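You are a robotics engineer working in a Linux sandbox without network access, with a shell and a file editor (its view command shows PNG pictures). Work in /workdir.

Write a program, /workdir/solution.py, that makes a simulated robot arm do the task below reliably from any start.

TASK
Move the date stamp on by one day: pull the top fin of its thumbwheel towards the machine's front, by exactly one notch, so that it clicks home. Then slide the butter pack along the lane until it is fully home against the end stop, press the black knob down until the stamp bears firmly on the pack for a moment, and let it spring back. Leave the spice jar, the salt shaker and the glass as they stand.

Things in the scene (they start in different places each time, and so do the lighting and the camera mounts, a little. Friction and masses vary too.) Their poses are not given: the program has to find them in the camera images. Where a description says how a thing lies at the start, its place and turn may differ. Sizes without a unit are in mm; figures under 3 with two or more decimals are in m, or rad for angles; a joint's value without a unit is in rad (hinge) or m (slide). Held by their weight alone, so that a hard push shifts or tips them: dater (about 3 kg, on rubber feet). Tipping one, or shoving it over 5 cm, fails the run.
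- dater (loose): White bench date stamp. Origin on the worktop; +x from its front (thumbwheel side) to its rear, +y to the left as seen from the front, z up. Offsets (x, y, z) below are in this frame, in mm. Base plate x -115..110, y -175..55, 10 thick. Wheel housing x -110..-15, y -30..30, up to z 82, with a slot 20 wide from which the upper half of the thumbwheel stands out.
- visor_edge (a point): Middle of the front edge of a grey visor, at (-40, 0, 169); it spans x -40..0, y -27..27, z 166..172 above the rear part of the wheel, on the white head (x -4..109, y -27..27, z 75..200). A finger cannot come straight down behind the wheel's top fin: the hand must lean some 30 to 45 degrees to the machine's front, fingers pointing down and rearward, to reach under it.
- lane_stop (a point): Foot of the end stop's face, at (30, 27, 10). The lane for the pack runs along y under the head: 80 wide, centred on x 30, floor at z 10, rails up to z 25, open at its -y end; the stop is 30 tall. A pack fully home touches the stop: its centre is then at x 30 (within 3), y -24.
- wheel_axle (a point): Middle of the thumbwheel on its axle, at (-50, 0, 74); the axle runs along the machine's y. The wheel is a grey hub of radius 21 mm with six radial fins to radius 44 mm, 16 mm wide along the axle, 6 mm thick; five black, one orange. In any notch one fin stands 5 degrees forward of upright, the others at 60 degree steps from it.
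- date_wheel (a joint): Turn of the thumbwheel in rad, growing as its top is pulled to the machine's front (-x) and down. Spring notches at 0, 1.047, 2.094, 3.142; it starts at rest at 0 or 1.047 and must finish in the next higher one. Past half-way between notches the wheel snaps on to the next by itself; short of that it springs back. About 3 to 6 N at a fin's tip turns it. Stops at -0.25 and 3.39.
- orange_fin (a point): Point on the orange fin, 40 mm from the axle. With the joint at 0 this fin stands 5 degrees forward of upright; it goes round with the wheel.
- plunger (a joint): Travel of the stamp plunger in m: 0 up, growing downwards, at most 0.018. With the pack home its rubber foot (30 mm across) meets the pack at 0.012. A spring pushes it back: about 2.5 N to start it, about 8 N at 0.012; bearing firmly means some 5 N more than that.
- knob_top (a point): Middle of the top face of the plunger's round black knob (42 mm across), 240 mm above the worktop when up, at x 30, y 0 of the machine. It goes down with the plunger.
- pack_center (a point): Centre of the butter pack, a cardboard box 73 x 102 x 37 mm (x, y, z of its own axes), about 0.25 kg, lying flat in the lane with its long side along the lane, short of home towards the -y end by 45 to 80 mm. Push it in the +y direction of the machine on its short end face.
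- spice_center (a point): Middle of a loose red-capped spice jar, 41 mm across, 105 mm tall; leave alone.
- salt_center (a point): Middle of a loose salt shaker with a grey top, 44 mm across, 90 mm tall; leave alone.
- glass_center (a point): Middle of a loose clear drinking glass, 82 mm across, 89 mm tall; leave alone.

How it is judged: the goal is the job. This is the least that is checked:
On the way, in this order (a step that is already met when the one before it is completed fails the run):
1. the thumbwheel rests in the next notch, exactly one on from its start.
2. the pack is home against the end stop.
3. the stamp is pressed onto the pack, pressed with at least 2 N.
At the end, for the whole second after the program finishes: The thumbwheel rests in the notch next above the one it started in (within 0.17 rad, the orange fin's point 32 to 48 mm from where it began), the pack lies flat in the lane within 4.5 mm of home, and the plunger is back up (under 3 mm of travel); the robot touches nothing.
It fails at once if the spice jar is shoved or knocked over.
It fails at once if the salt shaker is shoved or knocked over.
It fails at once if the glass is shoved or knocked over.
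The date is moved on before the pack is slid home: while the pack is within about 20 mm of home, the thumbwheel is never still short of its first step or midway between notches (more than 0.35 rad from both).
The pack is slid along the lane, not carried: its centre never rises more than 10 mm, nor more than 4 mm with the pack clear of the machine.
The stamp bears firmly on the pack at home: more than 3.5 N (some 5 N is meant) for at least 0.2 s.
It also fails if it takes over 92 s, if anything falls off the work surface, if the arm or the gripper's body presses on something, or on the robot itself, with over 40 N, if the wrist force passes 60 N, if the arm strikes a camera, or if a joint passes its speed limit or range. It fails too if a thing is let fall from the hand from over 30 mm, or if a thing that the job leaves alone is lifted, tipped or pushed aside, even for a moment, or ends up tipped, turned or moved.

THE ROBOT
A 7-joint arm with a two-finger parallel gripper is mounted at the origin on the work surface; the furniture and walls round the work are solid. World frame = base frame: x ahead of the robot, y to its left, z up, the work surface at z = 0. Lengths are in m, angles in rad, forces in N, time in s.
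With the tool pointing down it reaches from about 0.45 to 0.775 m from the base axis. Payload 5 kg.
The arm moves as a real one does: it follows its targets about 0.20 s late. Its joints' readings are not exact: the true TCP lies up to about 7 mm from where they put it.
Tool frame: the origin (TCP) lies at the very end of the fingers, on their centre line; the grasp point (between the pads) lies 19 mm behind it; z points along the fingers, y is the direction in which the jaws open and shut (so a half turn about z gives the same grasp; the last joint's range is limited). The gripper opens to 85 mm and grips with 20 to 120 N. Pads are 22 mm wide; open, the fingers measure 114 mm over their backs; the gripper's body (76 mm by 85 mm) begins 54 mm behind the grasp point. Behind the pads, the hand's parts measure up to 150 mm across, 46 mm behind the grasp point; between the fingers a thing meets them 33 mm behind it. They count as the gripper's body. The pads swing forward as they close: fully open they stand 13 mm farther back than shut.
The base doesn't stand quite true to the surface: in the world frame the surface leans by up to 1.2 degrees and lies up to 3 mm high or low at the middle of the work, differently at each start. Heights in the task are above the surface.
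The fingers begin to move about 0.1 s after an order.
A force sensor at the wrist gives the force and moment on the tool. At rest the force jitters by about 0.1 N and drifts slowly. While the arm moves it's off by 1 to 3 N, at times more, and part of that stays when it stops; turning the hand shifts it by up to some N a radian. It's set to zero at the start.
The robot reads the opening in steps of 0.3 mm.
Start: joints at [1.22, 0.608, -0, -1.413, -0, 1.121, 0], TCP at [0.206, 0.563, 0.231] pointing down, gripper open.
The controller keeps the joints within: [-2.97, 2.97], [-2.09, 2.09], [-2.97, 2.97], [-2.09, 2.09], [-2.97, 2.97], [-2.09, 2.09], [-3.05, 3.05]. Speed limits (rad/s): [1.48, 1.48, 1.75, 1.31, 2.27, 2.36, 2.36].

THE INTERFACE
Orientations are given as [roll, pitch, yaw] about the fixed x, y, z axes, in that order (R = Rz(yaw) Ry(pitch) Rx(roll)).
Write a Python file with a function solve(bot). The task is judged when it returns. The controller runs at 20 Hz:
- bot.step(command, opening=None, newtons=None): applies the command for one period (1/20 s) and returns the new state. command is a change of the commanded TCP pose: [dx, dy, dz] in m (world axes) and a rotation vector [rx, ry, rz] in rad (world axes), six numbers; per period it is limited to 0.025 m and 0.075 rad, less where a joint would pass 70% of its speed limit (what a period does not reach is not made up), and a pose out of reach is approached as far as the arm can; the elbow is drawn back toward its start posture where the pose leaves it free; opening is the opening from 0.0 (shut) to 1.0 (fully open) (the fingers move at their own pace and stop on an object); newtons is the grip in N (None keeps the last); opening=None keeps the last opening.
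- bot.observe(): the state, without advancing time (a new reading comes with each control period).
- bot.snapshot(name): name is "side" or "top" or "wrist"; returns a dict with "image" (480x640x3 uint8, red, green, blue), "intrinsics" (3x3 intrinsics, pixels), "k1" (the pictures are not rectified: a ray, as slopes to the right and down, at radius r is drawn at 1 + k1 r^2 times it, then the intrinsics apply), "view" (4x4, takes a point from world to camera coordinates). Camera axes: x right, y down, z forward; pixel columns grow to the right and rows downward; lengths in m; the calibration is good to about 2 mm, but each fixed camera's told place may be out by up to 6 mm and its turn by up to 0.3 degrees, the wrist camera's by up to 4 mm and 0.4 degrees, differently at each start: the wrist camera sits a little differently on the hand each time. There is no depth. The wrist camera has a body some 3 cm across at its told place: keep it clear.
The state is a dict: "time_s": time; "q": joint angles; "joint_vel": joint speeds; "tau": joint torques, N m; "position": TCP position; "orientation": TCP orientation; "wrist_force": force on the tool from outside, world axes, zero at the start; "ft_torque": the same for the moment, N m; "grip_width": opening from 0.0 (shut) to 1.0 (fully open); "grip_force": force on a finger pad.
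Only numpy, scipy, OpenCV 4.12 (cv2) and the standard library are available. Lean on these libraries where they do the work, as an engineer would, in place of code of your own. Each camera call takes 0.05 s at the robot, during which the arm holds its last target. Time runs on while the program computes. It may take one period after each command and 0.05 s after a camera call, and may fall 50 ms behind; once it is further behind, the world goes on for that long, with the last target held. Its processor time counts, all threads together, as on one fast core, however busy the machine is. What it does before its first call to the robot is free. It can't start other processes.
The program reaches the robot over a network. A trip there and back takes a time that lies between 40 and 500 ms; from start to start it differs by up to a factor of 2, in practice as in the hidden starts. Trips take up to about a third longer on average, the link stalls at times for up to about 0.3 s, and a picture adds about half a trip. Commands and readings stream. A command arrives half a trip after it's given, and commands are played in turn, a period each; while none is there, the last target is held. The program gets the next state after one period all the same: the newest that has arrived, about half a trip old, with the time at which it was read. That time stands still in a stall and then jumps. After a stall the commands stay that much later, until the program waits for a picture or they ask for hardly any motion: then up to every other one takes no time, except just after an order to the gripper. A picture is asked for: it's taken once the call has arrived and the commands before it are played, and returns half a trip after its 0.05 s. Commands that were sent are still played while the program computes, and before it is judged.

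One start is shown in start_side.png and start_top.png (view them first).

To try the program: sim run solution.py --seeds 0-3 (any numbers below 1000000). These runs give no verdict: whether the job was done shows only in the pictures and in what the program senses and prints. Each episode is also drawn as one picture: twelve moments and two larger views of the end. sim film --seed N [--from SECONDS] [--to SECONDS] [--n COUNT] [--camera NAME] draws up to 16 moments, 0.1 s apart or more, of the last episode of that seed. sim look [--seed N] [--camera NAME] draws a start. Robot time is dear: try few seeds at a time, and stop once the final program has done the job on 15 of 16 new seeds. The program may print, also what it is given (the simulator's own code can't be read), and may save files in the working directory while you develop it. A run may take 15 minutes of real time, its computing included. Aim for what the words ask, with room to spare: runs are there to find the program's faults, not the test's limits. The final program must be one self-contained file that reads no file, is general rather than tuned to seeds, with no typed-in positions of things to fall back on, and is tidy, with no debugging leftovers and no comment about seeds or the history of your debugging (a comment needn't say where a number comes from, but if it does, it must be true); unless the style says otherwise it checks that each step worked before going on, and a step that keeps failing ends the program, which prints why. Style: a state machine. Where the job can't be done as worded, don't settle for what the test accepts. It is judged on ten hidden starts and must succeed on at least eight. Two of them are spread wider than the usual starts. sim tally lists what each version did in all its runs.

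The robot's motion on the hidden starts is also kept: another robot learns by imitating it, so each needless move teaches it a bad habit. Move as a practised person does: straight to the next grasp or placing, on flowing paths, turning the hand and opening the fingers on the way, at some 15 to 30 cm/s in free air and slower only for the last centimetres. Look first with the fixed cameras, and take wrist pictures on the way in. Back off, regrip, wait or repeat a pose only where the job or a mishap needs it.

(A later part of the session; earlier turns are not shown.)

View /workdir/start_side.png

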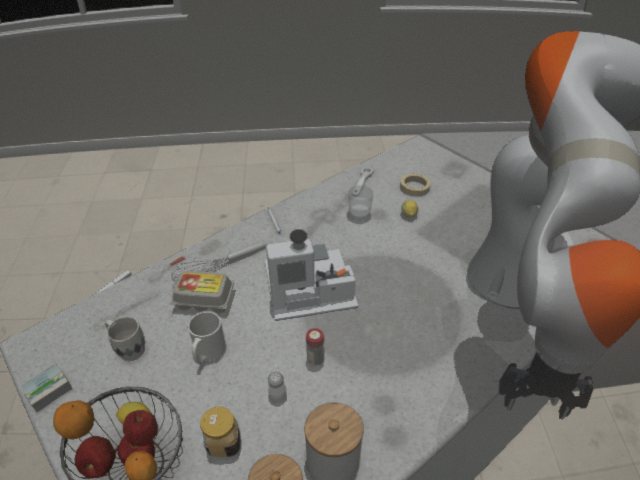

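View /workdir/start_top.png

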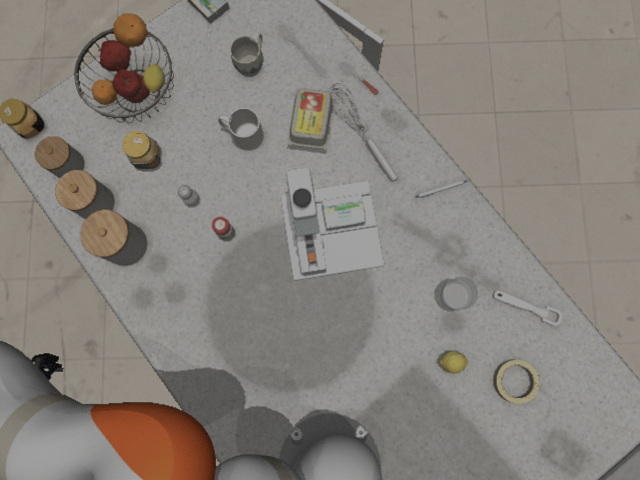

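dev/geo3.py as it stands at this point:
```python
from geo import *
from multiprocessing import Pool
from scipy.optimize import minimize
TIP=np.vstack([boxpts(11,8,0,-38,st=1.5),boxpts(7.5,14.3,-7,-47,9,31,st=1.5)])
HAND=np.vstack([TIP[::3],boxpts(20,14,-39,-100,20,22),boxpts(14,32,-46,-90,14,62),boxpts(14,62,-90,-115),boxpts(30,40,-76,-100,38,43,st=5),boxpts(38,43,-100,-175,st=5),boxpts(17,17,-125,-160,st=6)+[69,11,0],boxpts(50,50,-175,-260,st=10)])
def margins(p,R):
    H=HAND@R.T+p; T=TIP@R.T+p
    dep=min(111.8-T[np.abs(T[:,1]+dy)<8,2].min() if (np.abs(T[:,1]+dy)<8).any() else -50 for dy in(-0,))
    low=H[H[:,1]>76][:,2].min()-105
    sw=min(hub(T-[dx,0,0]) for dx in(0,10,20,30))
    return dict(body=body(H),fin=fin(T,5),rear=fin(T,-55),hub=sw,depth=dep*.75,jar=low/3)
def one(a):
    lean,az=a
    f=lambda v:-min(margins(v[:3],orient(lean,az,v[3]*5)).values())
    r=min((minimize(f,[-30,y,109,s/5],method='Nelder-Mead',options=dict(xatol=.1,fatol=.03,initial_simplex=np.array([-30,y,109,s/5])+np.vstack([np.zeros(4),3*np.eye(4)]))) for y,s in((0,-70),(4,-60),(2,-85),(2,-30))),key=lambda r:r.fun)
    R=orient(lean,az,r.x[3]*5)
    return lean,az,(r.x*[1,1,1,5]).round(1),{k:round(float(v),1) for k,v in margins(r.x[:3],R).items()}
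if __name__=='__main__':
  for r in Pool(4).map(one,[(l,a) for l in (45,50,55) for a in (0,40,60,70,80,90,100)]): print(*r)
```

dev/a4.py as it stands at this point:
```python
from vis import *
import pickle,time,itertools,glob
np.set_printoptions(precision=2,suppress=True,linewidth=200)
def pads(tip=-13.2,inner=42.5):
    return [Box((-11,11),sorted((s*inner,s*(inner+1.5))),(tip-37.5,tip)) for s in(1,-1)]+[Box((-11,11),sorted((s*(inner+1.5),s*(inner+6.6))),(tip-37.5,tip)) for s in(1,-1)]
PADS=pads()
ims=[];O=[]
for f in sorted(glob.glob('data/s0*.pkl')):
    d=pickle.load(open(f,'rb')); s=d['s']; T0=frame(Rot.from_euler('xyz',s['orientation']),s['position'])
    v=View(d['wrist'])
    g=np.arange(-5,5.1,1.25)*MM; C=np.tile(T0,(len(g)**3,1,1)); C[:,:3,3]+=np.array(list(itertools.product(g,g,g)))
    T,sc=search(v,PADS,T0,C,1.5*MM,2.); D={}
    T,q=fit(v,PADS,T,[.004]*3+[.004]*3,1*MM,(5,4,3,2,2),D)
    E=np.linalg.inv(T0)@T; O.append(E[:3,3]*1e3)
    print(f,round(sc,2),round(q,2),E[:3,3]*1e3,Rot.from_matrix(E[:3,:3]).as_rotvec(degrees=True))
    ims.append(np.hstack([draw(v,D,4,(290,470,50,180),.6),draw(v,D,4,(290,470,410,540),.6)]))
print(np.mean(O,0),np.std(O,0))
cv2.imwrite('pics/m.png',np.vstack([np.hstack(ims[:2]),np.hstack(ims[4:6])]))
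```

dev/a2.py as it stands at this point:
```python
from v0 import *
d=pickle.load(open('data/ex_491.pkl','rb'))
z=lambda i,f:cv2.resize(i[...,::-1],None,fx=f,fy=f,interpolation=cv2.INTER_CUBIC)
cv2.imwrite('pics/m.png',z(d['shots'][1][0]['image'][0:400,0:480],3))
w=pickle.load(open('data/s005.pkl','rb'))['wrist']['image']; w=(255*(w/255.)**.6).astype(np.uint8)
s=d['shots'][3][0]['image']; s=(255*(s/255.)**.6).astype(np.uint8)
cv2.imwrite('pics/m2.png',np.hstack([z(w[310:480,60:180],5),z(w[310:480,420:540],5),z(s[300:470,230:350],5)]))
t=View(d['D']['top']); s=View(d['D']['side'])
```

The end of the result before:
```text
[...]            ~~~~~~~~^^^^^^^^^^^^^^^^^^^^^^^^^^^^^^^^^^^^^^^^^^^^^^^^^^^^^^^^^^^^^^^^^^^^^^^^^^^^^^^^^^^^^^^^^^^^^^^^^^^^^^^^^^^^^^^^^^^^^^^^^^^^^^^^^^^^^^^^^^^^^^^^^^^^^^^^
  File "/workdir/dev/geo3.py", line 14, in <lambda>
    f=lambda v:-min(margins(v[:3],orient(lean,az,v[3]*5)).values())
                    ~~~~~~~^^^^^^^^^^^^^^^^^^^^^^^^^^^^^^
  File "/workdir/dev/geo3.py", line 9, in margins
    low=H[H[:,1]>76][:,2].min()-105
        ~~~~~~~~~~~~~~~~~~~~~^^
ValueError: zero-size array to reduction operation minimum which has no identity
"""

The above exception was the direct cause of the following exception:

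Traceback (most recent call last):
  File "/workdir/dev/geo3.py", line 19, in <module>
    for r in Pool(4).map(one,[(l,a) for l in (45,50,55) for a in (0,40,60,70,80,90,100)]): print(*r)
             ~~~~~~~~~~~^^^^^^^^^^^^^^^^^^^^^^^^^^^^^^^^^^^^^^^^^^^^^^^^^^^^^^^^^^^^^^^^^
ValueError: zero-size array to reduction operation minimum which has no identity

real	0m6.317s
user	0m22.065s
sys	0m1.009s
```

```bash
cd /workdir/dev; sed -i 's/\[:,2\].min()-105/[:,2].min(initial=999)-105/' geo3.py; time python3 geo3.py
```

```text
45 0 [-2.230e+01 -9.200e+00  1.125e+02  1.000e-01] {'body': 5.3, 'fin': 5.3, 'rear': 10.8, 'hub': 9.7, 'depth': 5.3, 'jar': 298.0}
45 40 [-26.8  -4.9 110.3  -9.3] {'body': 3.4, 'fin': 3.4, 'rear': 9.3, 'hub': 5.9, 'depth': 8.3, 'jar': 10.9}
45 60 [-22.2  13.2 102.8 -88.1] {'body': 6.7, 'fin': 7.9, 'rear': 6.3, 'hub': 6.5, 'depth': 6.3, 'jar': 6.5}
45 70 [-27.2  17.4  97.1 -81.7] {'body': 6.8, 'fin': 9.2, 'rear': 6.1, 'hub': 6.5, 'depth': 6.2, 'jar': 6.5}
45 80 [-31.9  15.3  97.5 -74.5] {'body': 7.2, 'fin': 6.2, 'rear': 6.0, 'hub': 6.0, 'depth': 6.1, 'jar': 7.1}
45 90 [-33.6  14.7  97.2 -89.5] {'body': 6.5, 'fin': 6.6, 'rear': 5.9, 'hub': 6.4, 'depth': 5.9, 'jar': 8.2}
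45 100 [-35.6  12.6 101.1 -68.7] {'body': 5.7, 'fin': 5.7, 'rear': 6.4, 'hub': 6.7, 'depth': 5.9, 'jar': 5.7}
50 0 [-17.2 -11.9 112.1  -0.8] {'body': 6.1, 'fin': 6.1, 'rear': 6.5, 'hub': 9.0, 'depth': 6.1, 'jar': 298.0}
50 40 [-27.6  -5.6 115.8 -11.5] {'body': 4.7, 'fin': 4.7, 'rear': 13.1, 'hub': 10.7, 'depth': 4.7, 'jar': 10.3}
50 60 [-22.7  11.8 104.1 -78.8] {'body': 7.9, 'fin': 6.2, 'rear': 6.8, 'hub': 6.0, 'depth': 6.0, 'jar': 6.4}
50 70 [-25.6   8.1 107.1 -74.1] {'body': 6.1, 'fin': 5.9, 'rear': 6.3, 'hub': 5.9, 'depth': 5.9, 'jar': 9.1}
50 80 [-29.    8.2 105.8 -61.1] {'body': 6.1, 'fin': 5.9, 'rear': 6.1, 'hub': 5.8, 'depth': 5.8, 'jar': 6.0}
50 90 [-32.    7.8 105.4 -63.6] {'body': 5.0, 'fin': 5.0, 'rear': 6.3, 'hub': 6.5, 'depth': 5.0, 'jar': 5.0}
50 100 [-35.9  11.8 102.9 -78.8] {'body': 4.8, 'fin': 5.1, 'rear': 7.7, 'hub': 7.1, 'depth': 4.8, 'jar': 4.8}
55 0 [-28.5   1.9 109.9 -89.9] {'body': 8.6, 'fin': -2.2, 'rear': 11.4, 'hub': 7.3, 'depth': 7.2, 'jar': 298.0}
55 40 [-22.2   1.2 114.7 -14. ] {'body': 5.8, 'fin': 5.8, 'rear': 7.9, 'hub': 8.9, 'depth': 6.0, 'jar': 6.1}
55 60 [-21.3   6.4 111.9 -65.5] {'body': 6.2, 'fin': 6.2, 'rear': 7.0, 'hub': 7.4, 'depth': 6.2, 'jar': 8.7}
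55 70 [-25.3   6.7 109.5 -66.7] {'body': 6.3, 'fin': 6.3, 'rear': 6.4, 'hub': 6.4, 'depth': 6.4, 'jar': 7.2}
55 80 [-29.1   6.4 108.4 -70.3] {'body': 5.8, 'fin': 5.7, 'rear': 6.1, 'hub': 6.0, 'depth': 5.7, 'jar': 5.7}
55 90 [-32.4   6.  108.2 -72.9] {'body': 4.5, 'fin': 4.6, 'rear': 6.3, 'hub': 5.9, 'depth': 4.8, 'jar': 4.5}
55 100 [-36.6   6.8 109.8 -72.1] {'body': 3.8, 'fin': 3.8, 'rear': 9.8, 'hub': 7.2, 'depth': 3.8, 'jar': 3.8}

real	0m8.527s
user	0m28.651s
sys	0m1.156s
```

```bash
cd /workdir; cat > solution.py <<'E'
"""Date stamp: move the thumbwheel on one notch, slide the pack home, press the knob.

The dater is found with the fixed cameras, then fitted closely in wrist pictures taken on
the way. All the work is done with the shut fingertips. Hand poses are planned in the
dater's frame as [x, y, z, tilt about x, tilt about y, spin].
"""
import itertools

import cv2
import numpy as np
from scipy.interpolate import BSpline
from scipy.spatial.transform import Rotation as Rot

MM = 1e-3
PERIOD = 0.05
TRIES = 3

# The arm
SHOULDER = np.array([0.0, 0.0, 0.36])
WRIST_TO_TCP = 0.2994
WRIST_NEAREST = 0.430       # from the shoulder; the elbow meets its limit at 0.412
WRIST_SPEED = 0.27          # m/s
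TURN_SPEED = 1.15           # rad/s
ACCELERATION = 0.6          # m/s^2
FAST = 0.28                 # m/s in free air
GRIP = 60.0                 # N, holds the fingers together
TOOL_DOWN = Rot.from_euler("x", np.pi)

# The dater, in mm in its own frame
AXLE = (-50, 0, 74)
FIN_ANGLES = (-55, 5, 65)   # the fins in sight, degrees forward of upright
LANE_X = 30
PACK_TOP = 47
PACK_END_HOME = -75         # the pushed end face when the pack is home
KNOB_TOP = (30, 0, 240)
STROKE = 12                 # plunger travel to the pack

# The work
FINGER_EDGE = 10            # mm from the TCP to the edge that pushes the pack
PUSH_HEIGHT = 27            # mm
SEAT_FORCE = 4.0            # N beyond friction that shows the pack is against the stop
STAMP_FORCE = 6.0           # N beyond the spring
STAMP_TIME = 0.5            # s


class Failure(Exception):
    """The job cannot go on."""


# ---------------------------------------------------------------- geometry

def frame(rotation, position):
    matrix = np.eye(4)
    matrix[:3, :3], matrix[:3, 3] = rotation.as_matrix(), position
    return matrix


def nudge(twist):
    return frame(Rot.from_rotvec(twist[3:]), twist[:3])


def apply(matrix, points):
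    return np.asarray(points) @ matrix[:3, :3].T + matrix[:3, 3]


def grid(*axes):
    """Points in m from lists of coordinates in mm."""
    return np.array(list(itertools.product(*axes)), float) * MM


def shifted(place, offsets):
    places = np.tile(place, (len(offsets), 1, 1))
    places[:, :3, 3] += offsets
    return places


def fin_frame(degrees):
    return frame(Rot.from_euler("y", -degrees, degrees=True), np.array(AXLE) * MM)


class Box:
    """A box with rounded edges; an untraced one only hides what is behind it."""

    def __init__(self, x, y, z, radius=0.0, place=np.eye(4), traced=True):
        limits = np.array([x, y, z]) * MM
        self.place = place @ frame(Rot.identity(), limits.mean(1))
        self.inverse = np.linalg.inv(self.place)
        self.half = np.ptp(limits, axis=1) / 2
        self.radius, self.traced = radius * MM, traced

    def silhouette(self, eye):
        """The (start, end) of each edge that bounds the box as seen from eye."""
        eye, core = apply(self.inverse, eye), self.half - self.radius
        for k, a, b in itertools.product(range(3), (1, -1), (1, -1)):
            i, j = (k + 1) % 3, (k + 2) % 3
            u, v = a * eye[i] - core[i], b * eye[j] - core[j]
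            if u * v < 0:
                ends = np.zeros((2, 3))
                ends[:, i] = a * (core[i] + self.radius * abs(v) / np.hypot(u, v))
                ends[:, j] = b * (core[j] + self.radius * abs(u) / np.hypot(u, v))
                ends[:, k] = -core[k], core[k]
                yield apply(self.place, ends)

    def hides(self, eye, points):
        eye = apply(self.inverse, eye)
        rays = apply(self.inverse, points) - eye + 1e-12
        a, b = (-self.half - eye) / rays, (self.half - eye) / rays
        enter, leave = np.minimum(a, b).max(1), np.maximum(a, b).min(1)
        return (enter < leave) & (enter < 0.995)


DATER = [
    Box((-115, 110), (-175, 55), (2, 10), 2),                   # base plate
    Box((-110, -15), (10, 30), (10, 82), 4),                    # wheel housing
    Box((-110, -15), (-30, -10), (10, 82), 4),
    Box((-4, 109), (-27, 27), (75, 200), 8),                    # head
    Box((20, 90), (27, 28), (105, 175)),                        # its side panels
    Box((20, 90), (-28, -27), (105, 175)),
    Box((-40, 0), (-27, 27), (166, 172), 2),                    # visor
    *(Box((-3, 3), (-8, 8), (21, 44), 1.5, fin_frame(a)) for a in FIN_ANGLES),
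    Box((-68, -32), (-8, 8), (60, 92), traced=False),           # hub
    Box((9, 51), (-21, 21), (200, 240), traced=False),          # knob
    Box((76, 109), (-27, 27), (10, 75), traced=False),          # column
    Box((-7, 67), (-160, 27), (10, PACK_TOP), traced=False),    # wherever the pack may be
]

# Edges of the open pads that the wrist camera sees, in the tool frame
PAD_EDGES = [np.array(edge) * [1, side, 1] * MM for side in (1, -1) for edge in (
    [(11, 44.0, -19), (11, 44.0, -50)],
    [(11, 49.1, -19), (11, 49.1, -50)],
    [(-6, 42.5, -13.2), (6, 42.5, -13.2)],
    [(-11, 42.5, -19), (-11, 42.5, -36)],
    [(10.5, 43.5, -16.1), (10.5, 48.5, -16.1)],
)]

# Where the shut hand covers the wrist picture
HAND_IN_PICTURE = np.array([[0, 430], [150, 355], [215, 345], [245, 290], [350, 290],
                            [375, 345], [430, 355], [640, 450], [640, 480], [0, 480]])


def trace(edges, spacing):
    """Rows of [point, direction] along the edges."""
    rows = [np.zeros((0, 6))]
    for start, end in edges:
        length = np.linalg.norm(end - start)
        count = round(length / spacing)
        points = start + np.outer((np.arange(count) + 0.5) / max(count, 1), end - start)
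        rows.append(np.hstack([points, np.tile((end - start) / length, (count, 1))]))
    return np.vstack(rows)


def dater_outline(view, place, spacing):
    """The dater's visible outline, in its own frame."""
    eye = apply(np.linalg.inv(place), view.eye)
    parts = [trace(box.silhouette(eye) if box.traced else [], spacing) for box in DATER]
    owner = np.repeat(np.arange(len(DATER)), [len(part) for part in parts])
    outline = np.vstack(parts)
    seen = view.sees(apply(place, outline[:, :3]))
    for index, box in enumerate(DATER):
        seen &= (owner == index) | ~box.hides(eye, outline[:, :3])
    return outline[seen]


# ---------------------------------------------------------------- vision

def sample(image, pixels):
    pixels = pixels.astype(np.float32)
    return cv2.remap(image, pixels[..., 0], pixels[..., 1], cv2.INTER_LINEAR)


class View:
    """A picture with its calibration; mount corrects the camera's told place."""

    def __init__(self, shot, mount=np.eye(4), covered=None):
        self.image = shot["image"].astype(np.float32)
        self.intrinsics, self.k1 = np.array(shot["intrinsics"]), shot["k1"]
        self.matrix = mount @ shot["view"]
        self.eye = np.linalg.inv(self.matrix)[:3, 3]
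        self.clear = np.zeros(self.image.shape[:2], np.uint8)
        self.clear[4:-4, 4:-4] = 1
        if covered is not None:
            cv2.fillPoly(self.clear, [covered], 0)

    def project(self, points):
        local = apply(self.matrix, points)
        slope = local[..., :2] / local[..., 2:]
        slope *= 1 + self.k1 * np.minimum((slope ** 2).sum(-1, keepdims=True), 1.5)
        return slope * self.intrinsics.diagonal()[:2] + self.intrinsics[:2, 2]

    def at_height(self, pixel, height):
        slope = cv2.undistortPoints(np.array([[pixel]], float), self.intrinsics,
                                    np.array([self.k1, 0, 0, 0]))[0, 0]
        ray = np.append(slope, 1) @ self.matrix[:3, :3]
        return self.eye + ray * (height - self.eye[2]) / ray[2]

    def look_up(self, image, points):
        return sample(image, self.project(points)[None])[0]

    def sees(self, points):
        return self.look_up(self.clear, points) > 0

    def draw(self, places, outline):
        """Pixels and edge normals of an outline, for one place or a stack of them."""
        turns = np.swapaxes(places[..., :3, :3], -1, -2)
        points = outline[:, :3] @ turns + places[..., None, :3, 3]
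        pixels = self.project(points)
        along = self.project(points + MM * outline[:, 3:] @ turns) - pixels
        return pixels, along[..., ::-1] * [1, -1] / np.linalg.norm(along, axis=-1, keepdims=True)


def best_place(view, outline, places, blur):
    """Of the given places, the one where the outline lies most along the picture's edges."""
    shade = cv2.GaussianBlur(np.log(view.image.mean(2) + 25), (0, 0), blur)
    pixels, normals = view.draw(places, outline)
    slope = sample(np.dstack(np.gradient(shade)[::-1]) * blur, pixels)
    across = np.abs((slope * normals).sum(-1))
    along = np.abs(slope[..., 0] * normals[..., 1] - slope[..., 1] * normals[..., 0])
    return places[(np.maximum(across - along, 0) / (across + 0.03)).mean(1).argmax()]


def nearest_edges(image, pixels, normals, window):
    """Offset along each normal of the likeliest edge, and how much it can be trusted."""
    offsets = np.arange(-window - 1, window + 1.01, 0.5)
    profile = sample(image, pixels[:, None] + offsets[:, None] * normals[:, None])
    slope = np.linalg.norm(profile[:, 2:] - profile[:, :-2], axis=2)
    before, here, after, offsets = slope[:, :-2], slope[:, 1:-1], slope[:, 2:], offsets[2:-2]
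    peaks = (here >= before) & (here > after)
    score = peaks * np.sqrt(here) * np.exp(-(offsets / window) ** 2)
    best = np.arange(len(pixels)), score.argmax(1)
    a, b, c = before[best], here[best], after[best]
    fraction = np.clip((a - c) / np.minimum(a - 2 * b + c, -1e-6), -1, 1)
    return offsets[best[1]] + 0.25 * fraction, peaks[best] * np.clip((b - 3) / 10, 0, 1)


def fit_place(view, outline, place, freedom, windows):
    """Draws the outline onto the picture's edges, with freedom as the prior on the twist.

    Returns the place and the share of the outline that lies on an edge.
    """
    image = cv2.GaussianBlur(view.image, (0, 0), 0.7)
    prior, total = np.diag(1 / np.square(freedom)), np.zeros(6)
    probes = np.array([nudge(twist) for twist in 1e-4 * np.eye(6)])
    for window in windows:
        pixels, normals = view.draw(place, outline)
        offsets, trust = nearest_edges(image, pixels, normals, window)
        jacobian = ((view.draw(place @ probes, outline)[0] - pixels) * normals).sum(-1).T / 1e-4
        twist = np.zeros(6)
        for _ in range(4):
            weights = trust / (1 + (4 * (offsets - jacobian @ twist) / window) ** 2) ** 2
            weighted = jacobian.T * weights
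            twist = np.linalg.solve(weighted @ jacobian + prior, weighted @ offsets - prior @ total)
        place, total = place @ nudge(twist), total + twist
    return place, np.mean((trust > 0.2) & (np.abs(offsets - jacobian @ twist) < 1.2))


def dark_discs(view, radius):
    """At each pixel, how much darker a disc is than the ring round it."""
    span = np.arange(-round(1.6 * radius), round(1.6 * radius) + 1)
    distance = np.hypot(*np.meshgrid(span, span)) / radius
    disc, ring = distance < 0.85, (distance > 1.15) & (distance < 1.55)
    return cv2.filter2D(np.log(view.image.max(2) + 12), -1, ring / ring.sum() - disc / disc.sum())


def find_dater(top, side):
    """The knob is the black disc that both cameras see at its height; the outline gives the turn."""
    knob = np.array(KNOB_TOP) * MM
    in_top = dark_discs(top, 10)
    in_side = cv2.dilate(dark_discs(side, 9), np.ones((15, 15)))
    peaks = np.argwhere((in_top == cv2.dilate(in_top, np.ones((15, 15)))) & (in_top > 0.2))
    if not len(peaks):
        return None, 0.0
    spots = np.array([top.at_height(peak[::-1], knob[2]) for peak in peaks])
    spot = spots[np.minimum(in_top[tuple(peaks.T)], side.look_up(in_side, spots)).argmax()]
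    turns = Rot.from_euler("z", np.arange(-50, 51, 1.5)[:, None], degrees=True)
    slack = grid((-3, 0, 3), (-3, 0, 3), (0,))
    places = np.vstack([shifted(frame(turn, spot - turn.apply(knob)), slack) for turn in turns])
    place = best_place(top, dater_outline(top, places[len(places) // 2], 8 * MM), places, 1.2)
    freedom = [0.01, 0.01, 0.001, 0.002, 0.002, 0.03]
    return fit_place(top, dater_outline(top, place, 5 * MM), place, freedom, (3, 2, 2))


def refit_dater(view, place, reach):
    """The dater's place in a wrist picture, searched within reach (mm) of where it was."""
    across, up = np.arange(-reach, reach + 1, 3), np.arange(-9, 10, 3)
    places = shifted(place, grid(across, across, up))
    place = best_place(view, dater_outline(view, place, 7 * MM), places, 2.5)
    freedom = [0.01, 0.01, 0.01, 0.012, 0.012, 0.015]
    return fit_place(view, dater_outline(view, place, 3 * MM), place, freedom, (8, 6, 4, 3, 2, 2))


def find_mount(view, tool):
    """The correction to the wrist camera's told place that puts the open pads where they are."""
    outline, span = trace(PAD_EDGES, MM), np.arange(-4.5, 4.6, 1.5)
    place = best_place(view, outline, shifted(tool, grid(span, span, span)), 2.0)
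    place, match = fit_place(view, outline, place, [0.004] * 3 + [0.003] * 3, (5, 4, 3, 2, 2))
    return view.matrix @ place @ np.linalg.inv(view.matrix @ tool), match


def fin_colours(view, place):
    """'orange', 'black' or 'unclear' for the top fin and for the one in front of it."""
    colours = []
    for degrees in FIN_ANGLES[1:]:
        points = apply(place @ fin_frame(degrees), grid((0,), range(-4, 5, 2), (36, 38, 40)))
        red, green, blue = view.look_up(view.image, points).T
        white = np.percentile(view.image[::8, ::8, 1], 85)
        if np.mean((red > 1.2 * green + 5) & (red > 1.5 * blue + 5)) > 0.4:
            colours.append("orange")
        else:
            colours.append("black" if np.median(green) < 0.45 * white else "unclear")
    return tuple(colours)


def find_pack_end(view, place):
    """The y (mm) of the pack's outer end: where its coloured print starts in the plain lane."""
    ys, xs = np.arange(-190, -45), np.arange(LANE_X - 28, LANE_X + 29, 2)
    points = apply(place, grid(xs, ys, (PACK_TOP,)))
    logs = np.log(view.look_up(cv2.GaussianBlur(view.image, (0, 0), 0.7), points) + 10)
    hue = (logs - logs.mean(1, keepdims=True)).reshape(len(xs), len(ys), 3)
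    colour = np.linalg.norm(hue.std(0), axis=1) * view.sees(points).reshape(len(xs), -1).all(0)
    rise = np.correlate(np.minimum(colour, 0.6 * colour.max()), np.repeat([-0.1, 0.1], 10))
    return ys[rise.argmax() + 10] - 0.5 if rise.max() > 0.02 else None


# ---------------------------------------------------------------- motion

def pose(x, y, z, lean=0.0, towards=0.0, spin=-90.0):
    """A hand pose from mm and degrees. The wrist leans towards 0: the dater's front, 90: its left."""
    lean, towards, spin = np.radians([lean, towards, spin])
    return np.array([x * MM, y * MM, z * MM,
                     -lean * np.sin(towards), -lean * np.cos(towards), spin])


def attitude(poses):
    return (Rot.from_rotvec(poses[..., 3:] * [1, 1, 0])
            * Rot.from_rotvec(poses[..., 3:] * [0, 0, 1]) * TOOL_DOWN)


def behind(poses, distance):
    """The poses drawn back along the fingers."""
    moved = poses.copy()
    moved[..., :3] -= attitude(poses).apply([0, 0, distance])
    return moved


def curve(points):
    """Close samples of a smooth curve from the first point to the last, rounding those between."""
    degree = min(2, len(points) - 1)
    knots = np.pad(np.linspace(0, 1, len(points) - degree + 1), degree, mode="edge")
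    return BSpline(knots, np.array(points), degree)(np.linspace(0, 1, 60 * len(points)))


def timed(start, legs):
    """One pose per period along the curve through legs of (pose, speed)."""
    samples = curve([np.append(p, speed) for p, speed in [(start, legs[0][1]), *legs]])
    poses, speeds = samples[:, :6], samples[:, 6]
    strides = [np.linalg.norm(np.diff(part, axis=0), axis=1)
               for part in (poses[:, :3], behind(poses, WRIST_TO_TCP)[:, :3], poses[:, 3:])]
    stride = np.max(strides * np.array([[1], [FAST / WRIST_SPEED], [FAST / TURN_SPEED]]), axis=0)
    gain = 2 * ACCELERATION * np.append(0, np.cumsum(stride + 1e-9))
    squares = np.r_[0, speeds[1:-1] ** 2, 0]
    squares = np.minimum(np.minimum.accumulate(squares - gain) + gain,
                         np.minimum.accumulate((squares + gain)[::-1])[::-1] - gain)
    speeds = np.sqrt(np.maximum(squares, 1e-12))
    times = np.append(0, np.cumsum(2 * stride / (speeds[1:] + speeds[:-1])))
    ticks = np.linspace(0, times[-1], int(times[-1] / PERIOD) + 2)[1:]
    return np.column_stack([np.interp(ticks, times, column) for column in poses.T])


class Arm:
    """Moves the shut hand through poses in the dater's frame."""

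    def __init__(self, bot):
        self.bot = bot
        self.state = bot.observe()
        self.target = self.tool()
        self.place = np.eye(4)
        self.forces = [self.state["wrist_force"]]

    def tool(self):
        return frame(Rot.from_euler("xyz", self.state["orientation"]), self.state["position"])

    def as_pose(self, tool):
        local = np.linalg.inv(self.place) @ tool
        up = -local[:3, 2]
        tilt = np.cross([0, 0, 1], up) / np.sinc(np.arccos(np.clip(up[2], -1, 1)) / np.pi)
        heading = Rot.from_rotvec(-tilt).apply(local[:3, 0])
        return np.r_[local[:3, 3], tilt[:2], np.arctan2(heading[1], heading[0])]

    def commanded(self):
        return self.as_pose(self.target)

    def measured(self):
        return self.as_pose(self.tool())

    def force(self, periods=2):
        """The recent force on the hand, in the dater's frame."""
        return np.mean(self.forces[-periods:], axis=0) @ self.place[:3, :3]

    def step(self, to):
        target = self.place @ frame(attitude(to), to[:3])
        turn = Rot.from_matrix(target[:3, :3] @ self.target[:3, :3].T).as_rotvec()
        self.state = self.bot.step(np.r_[target[:3, 3] - self.target[:3, 3], turn], 0.0, GRIP)
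        self.target = target
        self.forces.append(self.state["wrist_force"])

    def move(self, legs, limit=15.0):
        """Follows the legs; gives way and returns False if the force grows by over limit."""
        free = self.force(4)
        for to in timed(self.commanded(), legs):
            self.step(to)
            if np.linalg.norm(self.force() - free) > limit:
                for back in timed(self.commanded(), [(self.measured(), FAST)]):
                    self.step(back)
                return False
        return True

    def lean_on(self, direction, free, force, end, hold=0.0):
        """Creeps along direction until the force against it has grown by force, and holds that.

        The command never runs far ahead of the last reading, so a late link can't make it
        press harder. Returns False if the hand gets as far as end without meeting the force.
        """
        direction, held = np.array(direction), 0.0
        for _ in range(round(8 / PERIOD)):
            to, at = self.commanded(), self.measured()[:3]
            load = (free - self.force()) @ direction
            if load >= force:
                held += PERIOD
                if held > hold:
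                    return True
            elif (at - end[:3]) @ direction > 0:
                break
            else:
                room = 1.5 * MM - (to[:3] - at) @ direction
                to[:3] += direction * np.clip(room, 0, 0.25 * MM)
            self.step(to)
        return False


class WheelPath:
    """The way in behind the top fin, the pull, and the way out.

    With the hand leaning straight to the front the wrist would be nearer the shoulder than
    the elbow allows, so it leans to the front left and passes under the visor's corner.
    """

    LEAN, SPIN = 47, -75

    def __init__(self, towards):
        def leaning(x, y, z, swing):
            return pose(x, y, z, self.LEAN, towards + swing, self.SPIN)

        x = np.interp(towards, (60, 100), (-24, -36))
        self.hooked = leaning(x, 7, 106.5, 0)
        self.standoff = behind(self.hooked, 100 * MM)
        self.way_in = [(behind(self.hooked, 50 * MM), 0.18), (behind(self.hooked, 20 * MM), 0.06),
                       (self.hooked, 0.05)]
        self.pull = [(leaning(x - 12, -1, 109, 2), 0.06), (leaning(-62, -1, 109, 7), 0.06),
                     (leaning(-82, -1, 109, 12), 0.1),
                     (pose(-84, 10, 165, 36, towards + 25, -82), FAST),
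                     (pose(-55, 0, 215), FAST)]

    def nearest(self, place):
        """The least distance from the wrist to the shoulder along the path."""
        poses = np.vstack([[self.standoff], curve([self.hooked] + [p for p, _ in self.pull])])
        wrists = apply(place, behind(poses, WRIST_TO_TCP)[:, :3])
        return np.linalg.norm(wrists - SHOULDER, axis=1).min()

    @classmethod
    def within_reach(cls, place):
        """The path that leans most to the front of those the arm can follow."""
        paths = []
        for towards in range(65, 101, 5):
            paths.append(cls(towards))
            if paths[-1].nearest(place) > WRIST_NEAREST + 0.01:
                return paths[-1]
        return max(paths, key=lambda path: path.nearest(place))


def in_lane(y, z):
    """The hand over the lane, leaning away from the head and from the robot's base."""
    return pose(LANE_X, y, z, 14, -125)


def over_knob(height, y=0):
    return pose(KNOB_TOP[0], KNOB_TOP[1] + y, KNOB_TOP[2] + height)


# ---------------------------------------------------------------- the job

class Job:
    """The state machine: each state does one step, checks it and returns the next state."""

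    def __init__(self, bot):
        self.bot, self.arm = bot, Arm(bot)
        self.setbacks = {}
        self.mount = self.wheel = self.fins_at_start = self.pack_end = None

    def run(self):
        state = self.locate
        while state:
            state = state()

    def again(self, state, why):
        count = self.setbacks[state.__name__] = self.setbacks.get(state.__name__, 0) + 1
        if count >= TRIES:
            raise Failure(why)
        print(f"{why}; trying again")
        return state

    def look(self, reach):
        """Takes a wrist picture and refits the dater in it; None if it doesn't fit."""
        for _ in range(2):
            view = View(self.bot.snapshot("wrist"), self.mount, HAND_IN_PICTURE)
            place, match = refit_dater(view, self.arm.place, reach)
            if match > 0.45:
                self.arm.place = place
                return view
            reach += 9
        raise Failure("the dater can't be made out in the wrist picture")

    def locate(self):
        top, side, wrist = (View(self.bot.snapshot(name)) for name in ("top", "side", "wrist"))
        place, match = find_dater(top, side)
        if match < 0.4:
            return self.again(self.locate, "the dater was not found")
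        self.pack_end = find_pack_end(top, place)
        if self.pack_end is None:
            return self.again(self.locate, "the pack was not found in the lane")
        self.mount, match = find_mount(wrist, self.arm.tool())
        if match < 0.5:
            return self.again(self.locate, "the pads were not found in the wrist picture")
        self.arm.place, self.wheel = place, WheelPath.within_reach(place)
        return self.approach_wheel

    def approach_wheel(self):
        lined_up = behind(self.wheel.standoff, 60 * MM)
        if not self.arm.move([(lined_up, FAST), (self.wheel.standoff, 0.2)]):
            raise Failure("the hand met something on its way to the wheel")
        fins = fin_colours(self.look(21), self.arm.place)
        if self.fins_at_start is None:
            if "orange" not in fins:
                raise Failure("the orange fin is in neither starting notch")
            self.fins_at_start = fins
        return self.turn_wheel if fins == self.fins_at_start else self.back_out

    def turn_wheel(self):
        if self.arm.move(self.wheel.way_in, 10.0) and self.arm.move(self.wheel.pull, 20.0):
            return self.check_wheel
        self.arm.move([(behind(self.arm.commanded(), 60 * MM), 0.1)], np.inf)
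        return self.again(self.approach_wheel, "the fingers were blocked at the wheel")

    def back_out(self):
        self.arm.move([self.wheel.pull[-1]])
        return self.check_wheel

    def check_wheel(self):
        fins = fin_colours(self.look(9), self.arm.place)
        if fins == self.fins_at_start:
            return self.again(self.approach_wheel, "the wheel sprang back")
        if fins != ("black", self.fins_at_start[0]):
            return self.again(self.check_wheel, f"the wheel is not one notch on: {fins}")
        print("the wheel is one notch on")
        return self.push_pack

    def push_pack(self):
        arm = self.arm
        start, home = self.pack_end - FINGER_EDGE - 12, PACK_END_HOME - FINGER_EDGE
        slid = arm.move([(in_lane(start, 190), FAST), (in_lane(start, 55), 0.16),
                         (in_lane(start, PUSH_HEIGHT), 0.07), (in_lane(start + 14, PUSH_HEIGHT), 0.07),
                         (in_lane(home - 3, PUSH_HEIGHT), 0.07)])
        seated = slid and arm.lean_on((0, 1, 0), arm.force(4), SEAT_FORCE,
                                      in_lane(home + 8, PUSH_HEIGHT))
        short = home - arm.measured()[1] / MM
        if seated and short < 4:
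            print(f"the pack is against the stop ({short:+.1f} mm short of where it was expected)")
            return self.press_knob
        arm.move(self.out_of_lane() + [(over_knob(35), FAST)], np.inf)
        self.pack_end = find_pack_end(self.look(9), arm.place) or self.pack_end
        return self.again(self.push_pack, "the pack did not come home")

    def out_of_lane(self):
        y = self.arm.commanded()[1] / MM - 12
        return [(in_lane(y, PUSH_HEIGHT + 4), 0.1), (in_lane(y, 110), FAST),
                (over_knob(45, -85), FAST)]

    def press_knob(self):
        arm = self.arm
        way = self.out_of_lane() if arm.commanded()[2] < PACK_TOP * MM else []
        down = [(over_knob(40), 0.16), (over_knob(8), 0.05), (over_knob(4 - STROKE), 0.03)]
        pressed = arm.move(way + down, 25.0)
        if pressed:
            for _ in range(8):
                arm.step(arm.commanded())
            pressed = arm.lean_on((0, 0, -1), arm.force(3), STAMP_FORCE + 2,
                                  over_knob(-STROKE - 6), STAMP_TIME)
        travel = KNOB_TOP[2] - arm.measured()[2] / MM
        arm.move([(over_knob(0), 0.08), (over_knob(35), 0.2)], np.inf)
        if not pressed or abs(travel - STROKE) > 4.5:
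            self.look(9)
            return self.again(self.press_knob, "the stamp did not bear on the pack")
        print(f"stamped at {travel:.1f} mm of travel")
        return self.check_result

    def check_result(self):
        view = self.look(9)
        end = find_pack_end(view, self.arm.place)
        print("done", end, fin_colours(view, self.arm.place))
        return None


def solve(bot):
    try:
        Job(bot).run()
    except Failure as failure:
        print(f"stopped: {failure}")
E
cat > dev/t1.py <<'E'
import sys; sys.path.insert(0,'.')
from solution import *
import pickle,glob,time
np.set_printoptions(precision=2,suppress=True,linewidth=200)
O=[];ims=[]
for f in sorted(glob.glob('data/s0*.pkl')):
    d=pickle.load(open(f,'rb')); s=d['s']; T0=frame(Rot.from_euler('xyz',s['orientation']),s['position']); t0=time.process_time()
    top=View(d['top']); P,m=find_dater(top,View(d['side'])); e=find_pack_end(top,P); t1=time.process_time()
    M,m2=find_mount(View(d['wrist']),T0); t2=time.process_time(); w=WheelPath.within_reach(P); t3=time.process_time()
    V=d['wrist']['view']@T0; E=np.linalg.inv(V)@M@V; O.append(E[:3,3]*1e3)
    print(f,P[:3,3]*1e3,Rot.from_matrix(P[:3,:3]).as_euler('xyz',degrees=True),round(m,2),e,'|',round(m2,2),O[-1],np.degrees(np.arctan2(-w.hooked[3],-w.hooked[4])).round(),w.nearest(P).round(3),np.diff([t0,t1,t2,t3]))
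    im=cv2.resize(d['top']['image'][...,::-1],None,fx=3,fy=3,interpolation=cv2.INTER_CUBIC)
    for p in top.project(apply(P,np.vstack([dater_outline(top,P,.008)[:,:3],grid(range(0,61,6),(e,),(47,))]))): cv2.circle(im,tuple(((p+.5)*3).astype(int).tolist()),1,(0,0,255),-1)
    c=(top.project(apply(P,[0.02,-.06,0]))*3).astype(int); ims.append(im[c[1]-240:c[1]+200,c[0]-220:c[0]+200])
print(np.mean(O,0))
cv2.imwrite('pics/m.png',np.vstack([np.hstack(ims[i*5:i*5+5]+[ims[0]*0]*(i==2)) for i in range(3)]))
E
python3 dev/t1.py
```

View /workdir/pics/m.png

```text
data/s000.pkl [569.91 141.47  -0.29] [  0.05  -0.01 -11.27] 0.82 -134.5 | 0.96 [-1.91  2.08 -2.1 ] 65.0 0.559 [0.09 0.02 0.  ]
data/s001.pkl [503.74 223.01  -0.19] [ 0.03 -0.    9.31] 0.7 -122.5 | 0.97 [-1.36 -1.86 -1.53] 65.0 0.521 [0.09 0.02 0.  ]
data/s002.pkl [602.   111.37  -0.02] [ -0.    -0.02 -10.14] 0.84 -145.5 | 0.99 [-2.71  1.34 -0.27] 65.0 0.582 [0.09 0.02 0.  ]
data/s003.pkl [554.28  79.72  -0.15] [-0.01  0.01  3.78] 0.82 -138.5 | 0.97 [ 0.46  0.94 -2.51] 65.0 0.499 [0.09 0.02 0.  ]
data/s004.pkl [600.1   54.09  -0.02] [ 0.    0.01 -7.9 ] 0.79 -127.5 | 0.96 [0.94 0.87 2.29] 65.0 0.57 [0.09 0.02 0.  ]
data/s005.pkl [480.18  85.05  -0.06] [ 0.02 -0.01 -5.68] 0.84 -136.5 | 0.95 [3.01 1.78 0.77] 65.0 0.461 [0.09 0.02 0.  ]
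data/s006.pkl [546.02  11.62  -0.03] [ 0.02 -0.   -2.17] 0.8 -132.5 | 0.98 [ 0.07  2.03 -3.84] 65.0 0.482 [0.09 0.02 0.  ]
data/s007.pkl [585.26 199.36  -0.42] [ 0.03 -0.02 -5.33] 0.84 -155.5 | 0.97 [ 0.04 -0.28 -1.9 ] 65.0 0.589 [0.09 0.02 0.  ]
data/s008.pkl [499.49  83.02   0.02] [-0.04  0.    7.01] 0.89 -140.5 | 0.97 [-0.73 -0.55 -1.64] 65.0 0.443 [0.09 0.02 0.  ]
data/s009.pkl [582.38  55.65  -0.19] [-0.04  0.    4.85] 0.87 -121.5 | 0.99 [ 0.2   2.41 -1.78] 65.0 0.505 [0.09 0.02 0.  ]
data/s010.pkl [569.88  58.46  -0.06] [ 0.04  0.   -8.32] 0.71 -127.5 | 0.97 [-2.12 -1.68  1.13] 65.0 0.542 [0.11 0.02 0.  ]
data/s011.pkl [494.13 121.66  -0.38] [  0.01  -0.03 -10.13] 0.81 -151.5 | 0.99 [-2.92  1.91  0.6 ] 65.0 0.484 [0.09 0.02 0.  ]
data/s012.pkl [609.08 197.48  -0.38] [ 0.01 -0.   -7.09] 0.81 -131.5 | 0.99 [ 1.54  0.55 -3.42] 65.0 0.611 [0.09 0.02 0.  ]
data/s013.pkl [622.16 147.8   -0.29] [ 0.02  0.   -5.57] 0.78 -132.5 | 0.99 [ 0.11  2.8  -2.43] 65.0 0.608 [0.09 0.02 0.  ]
[-0.38  0.88 -1.19]
```

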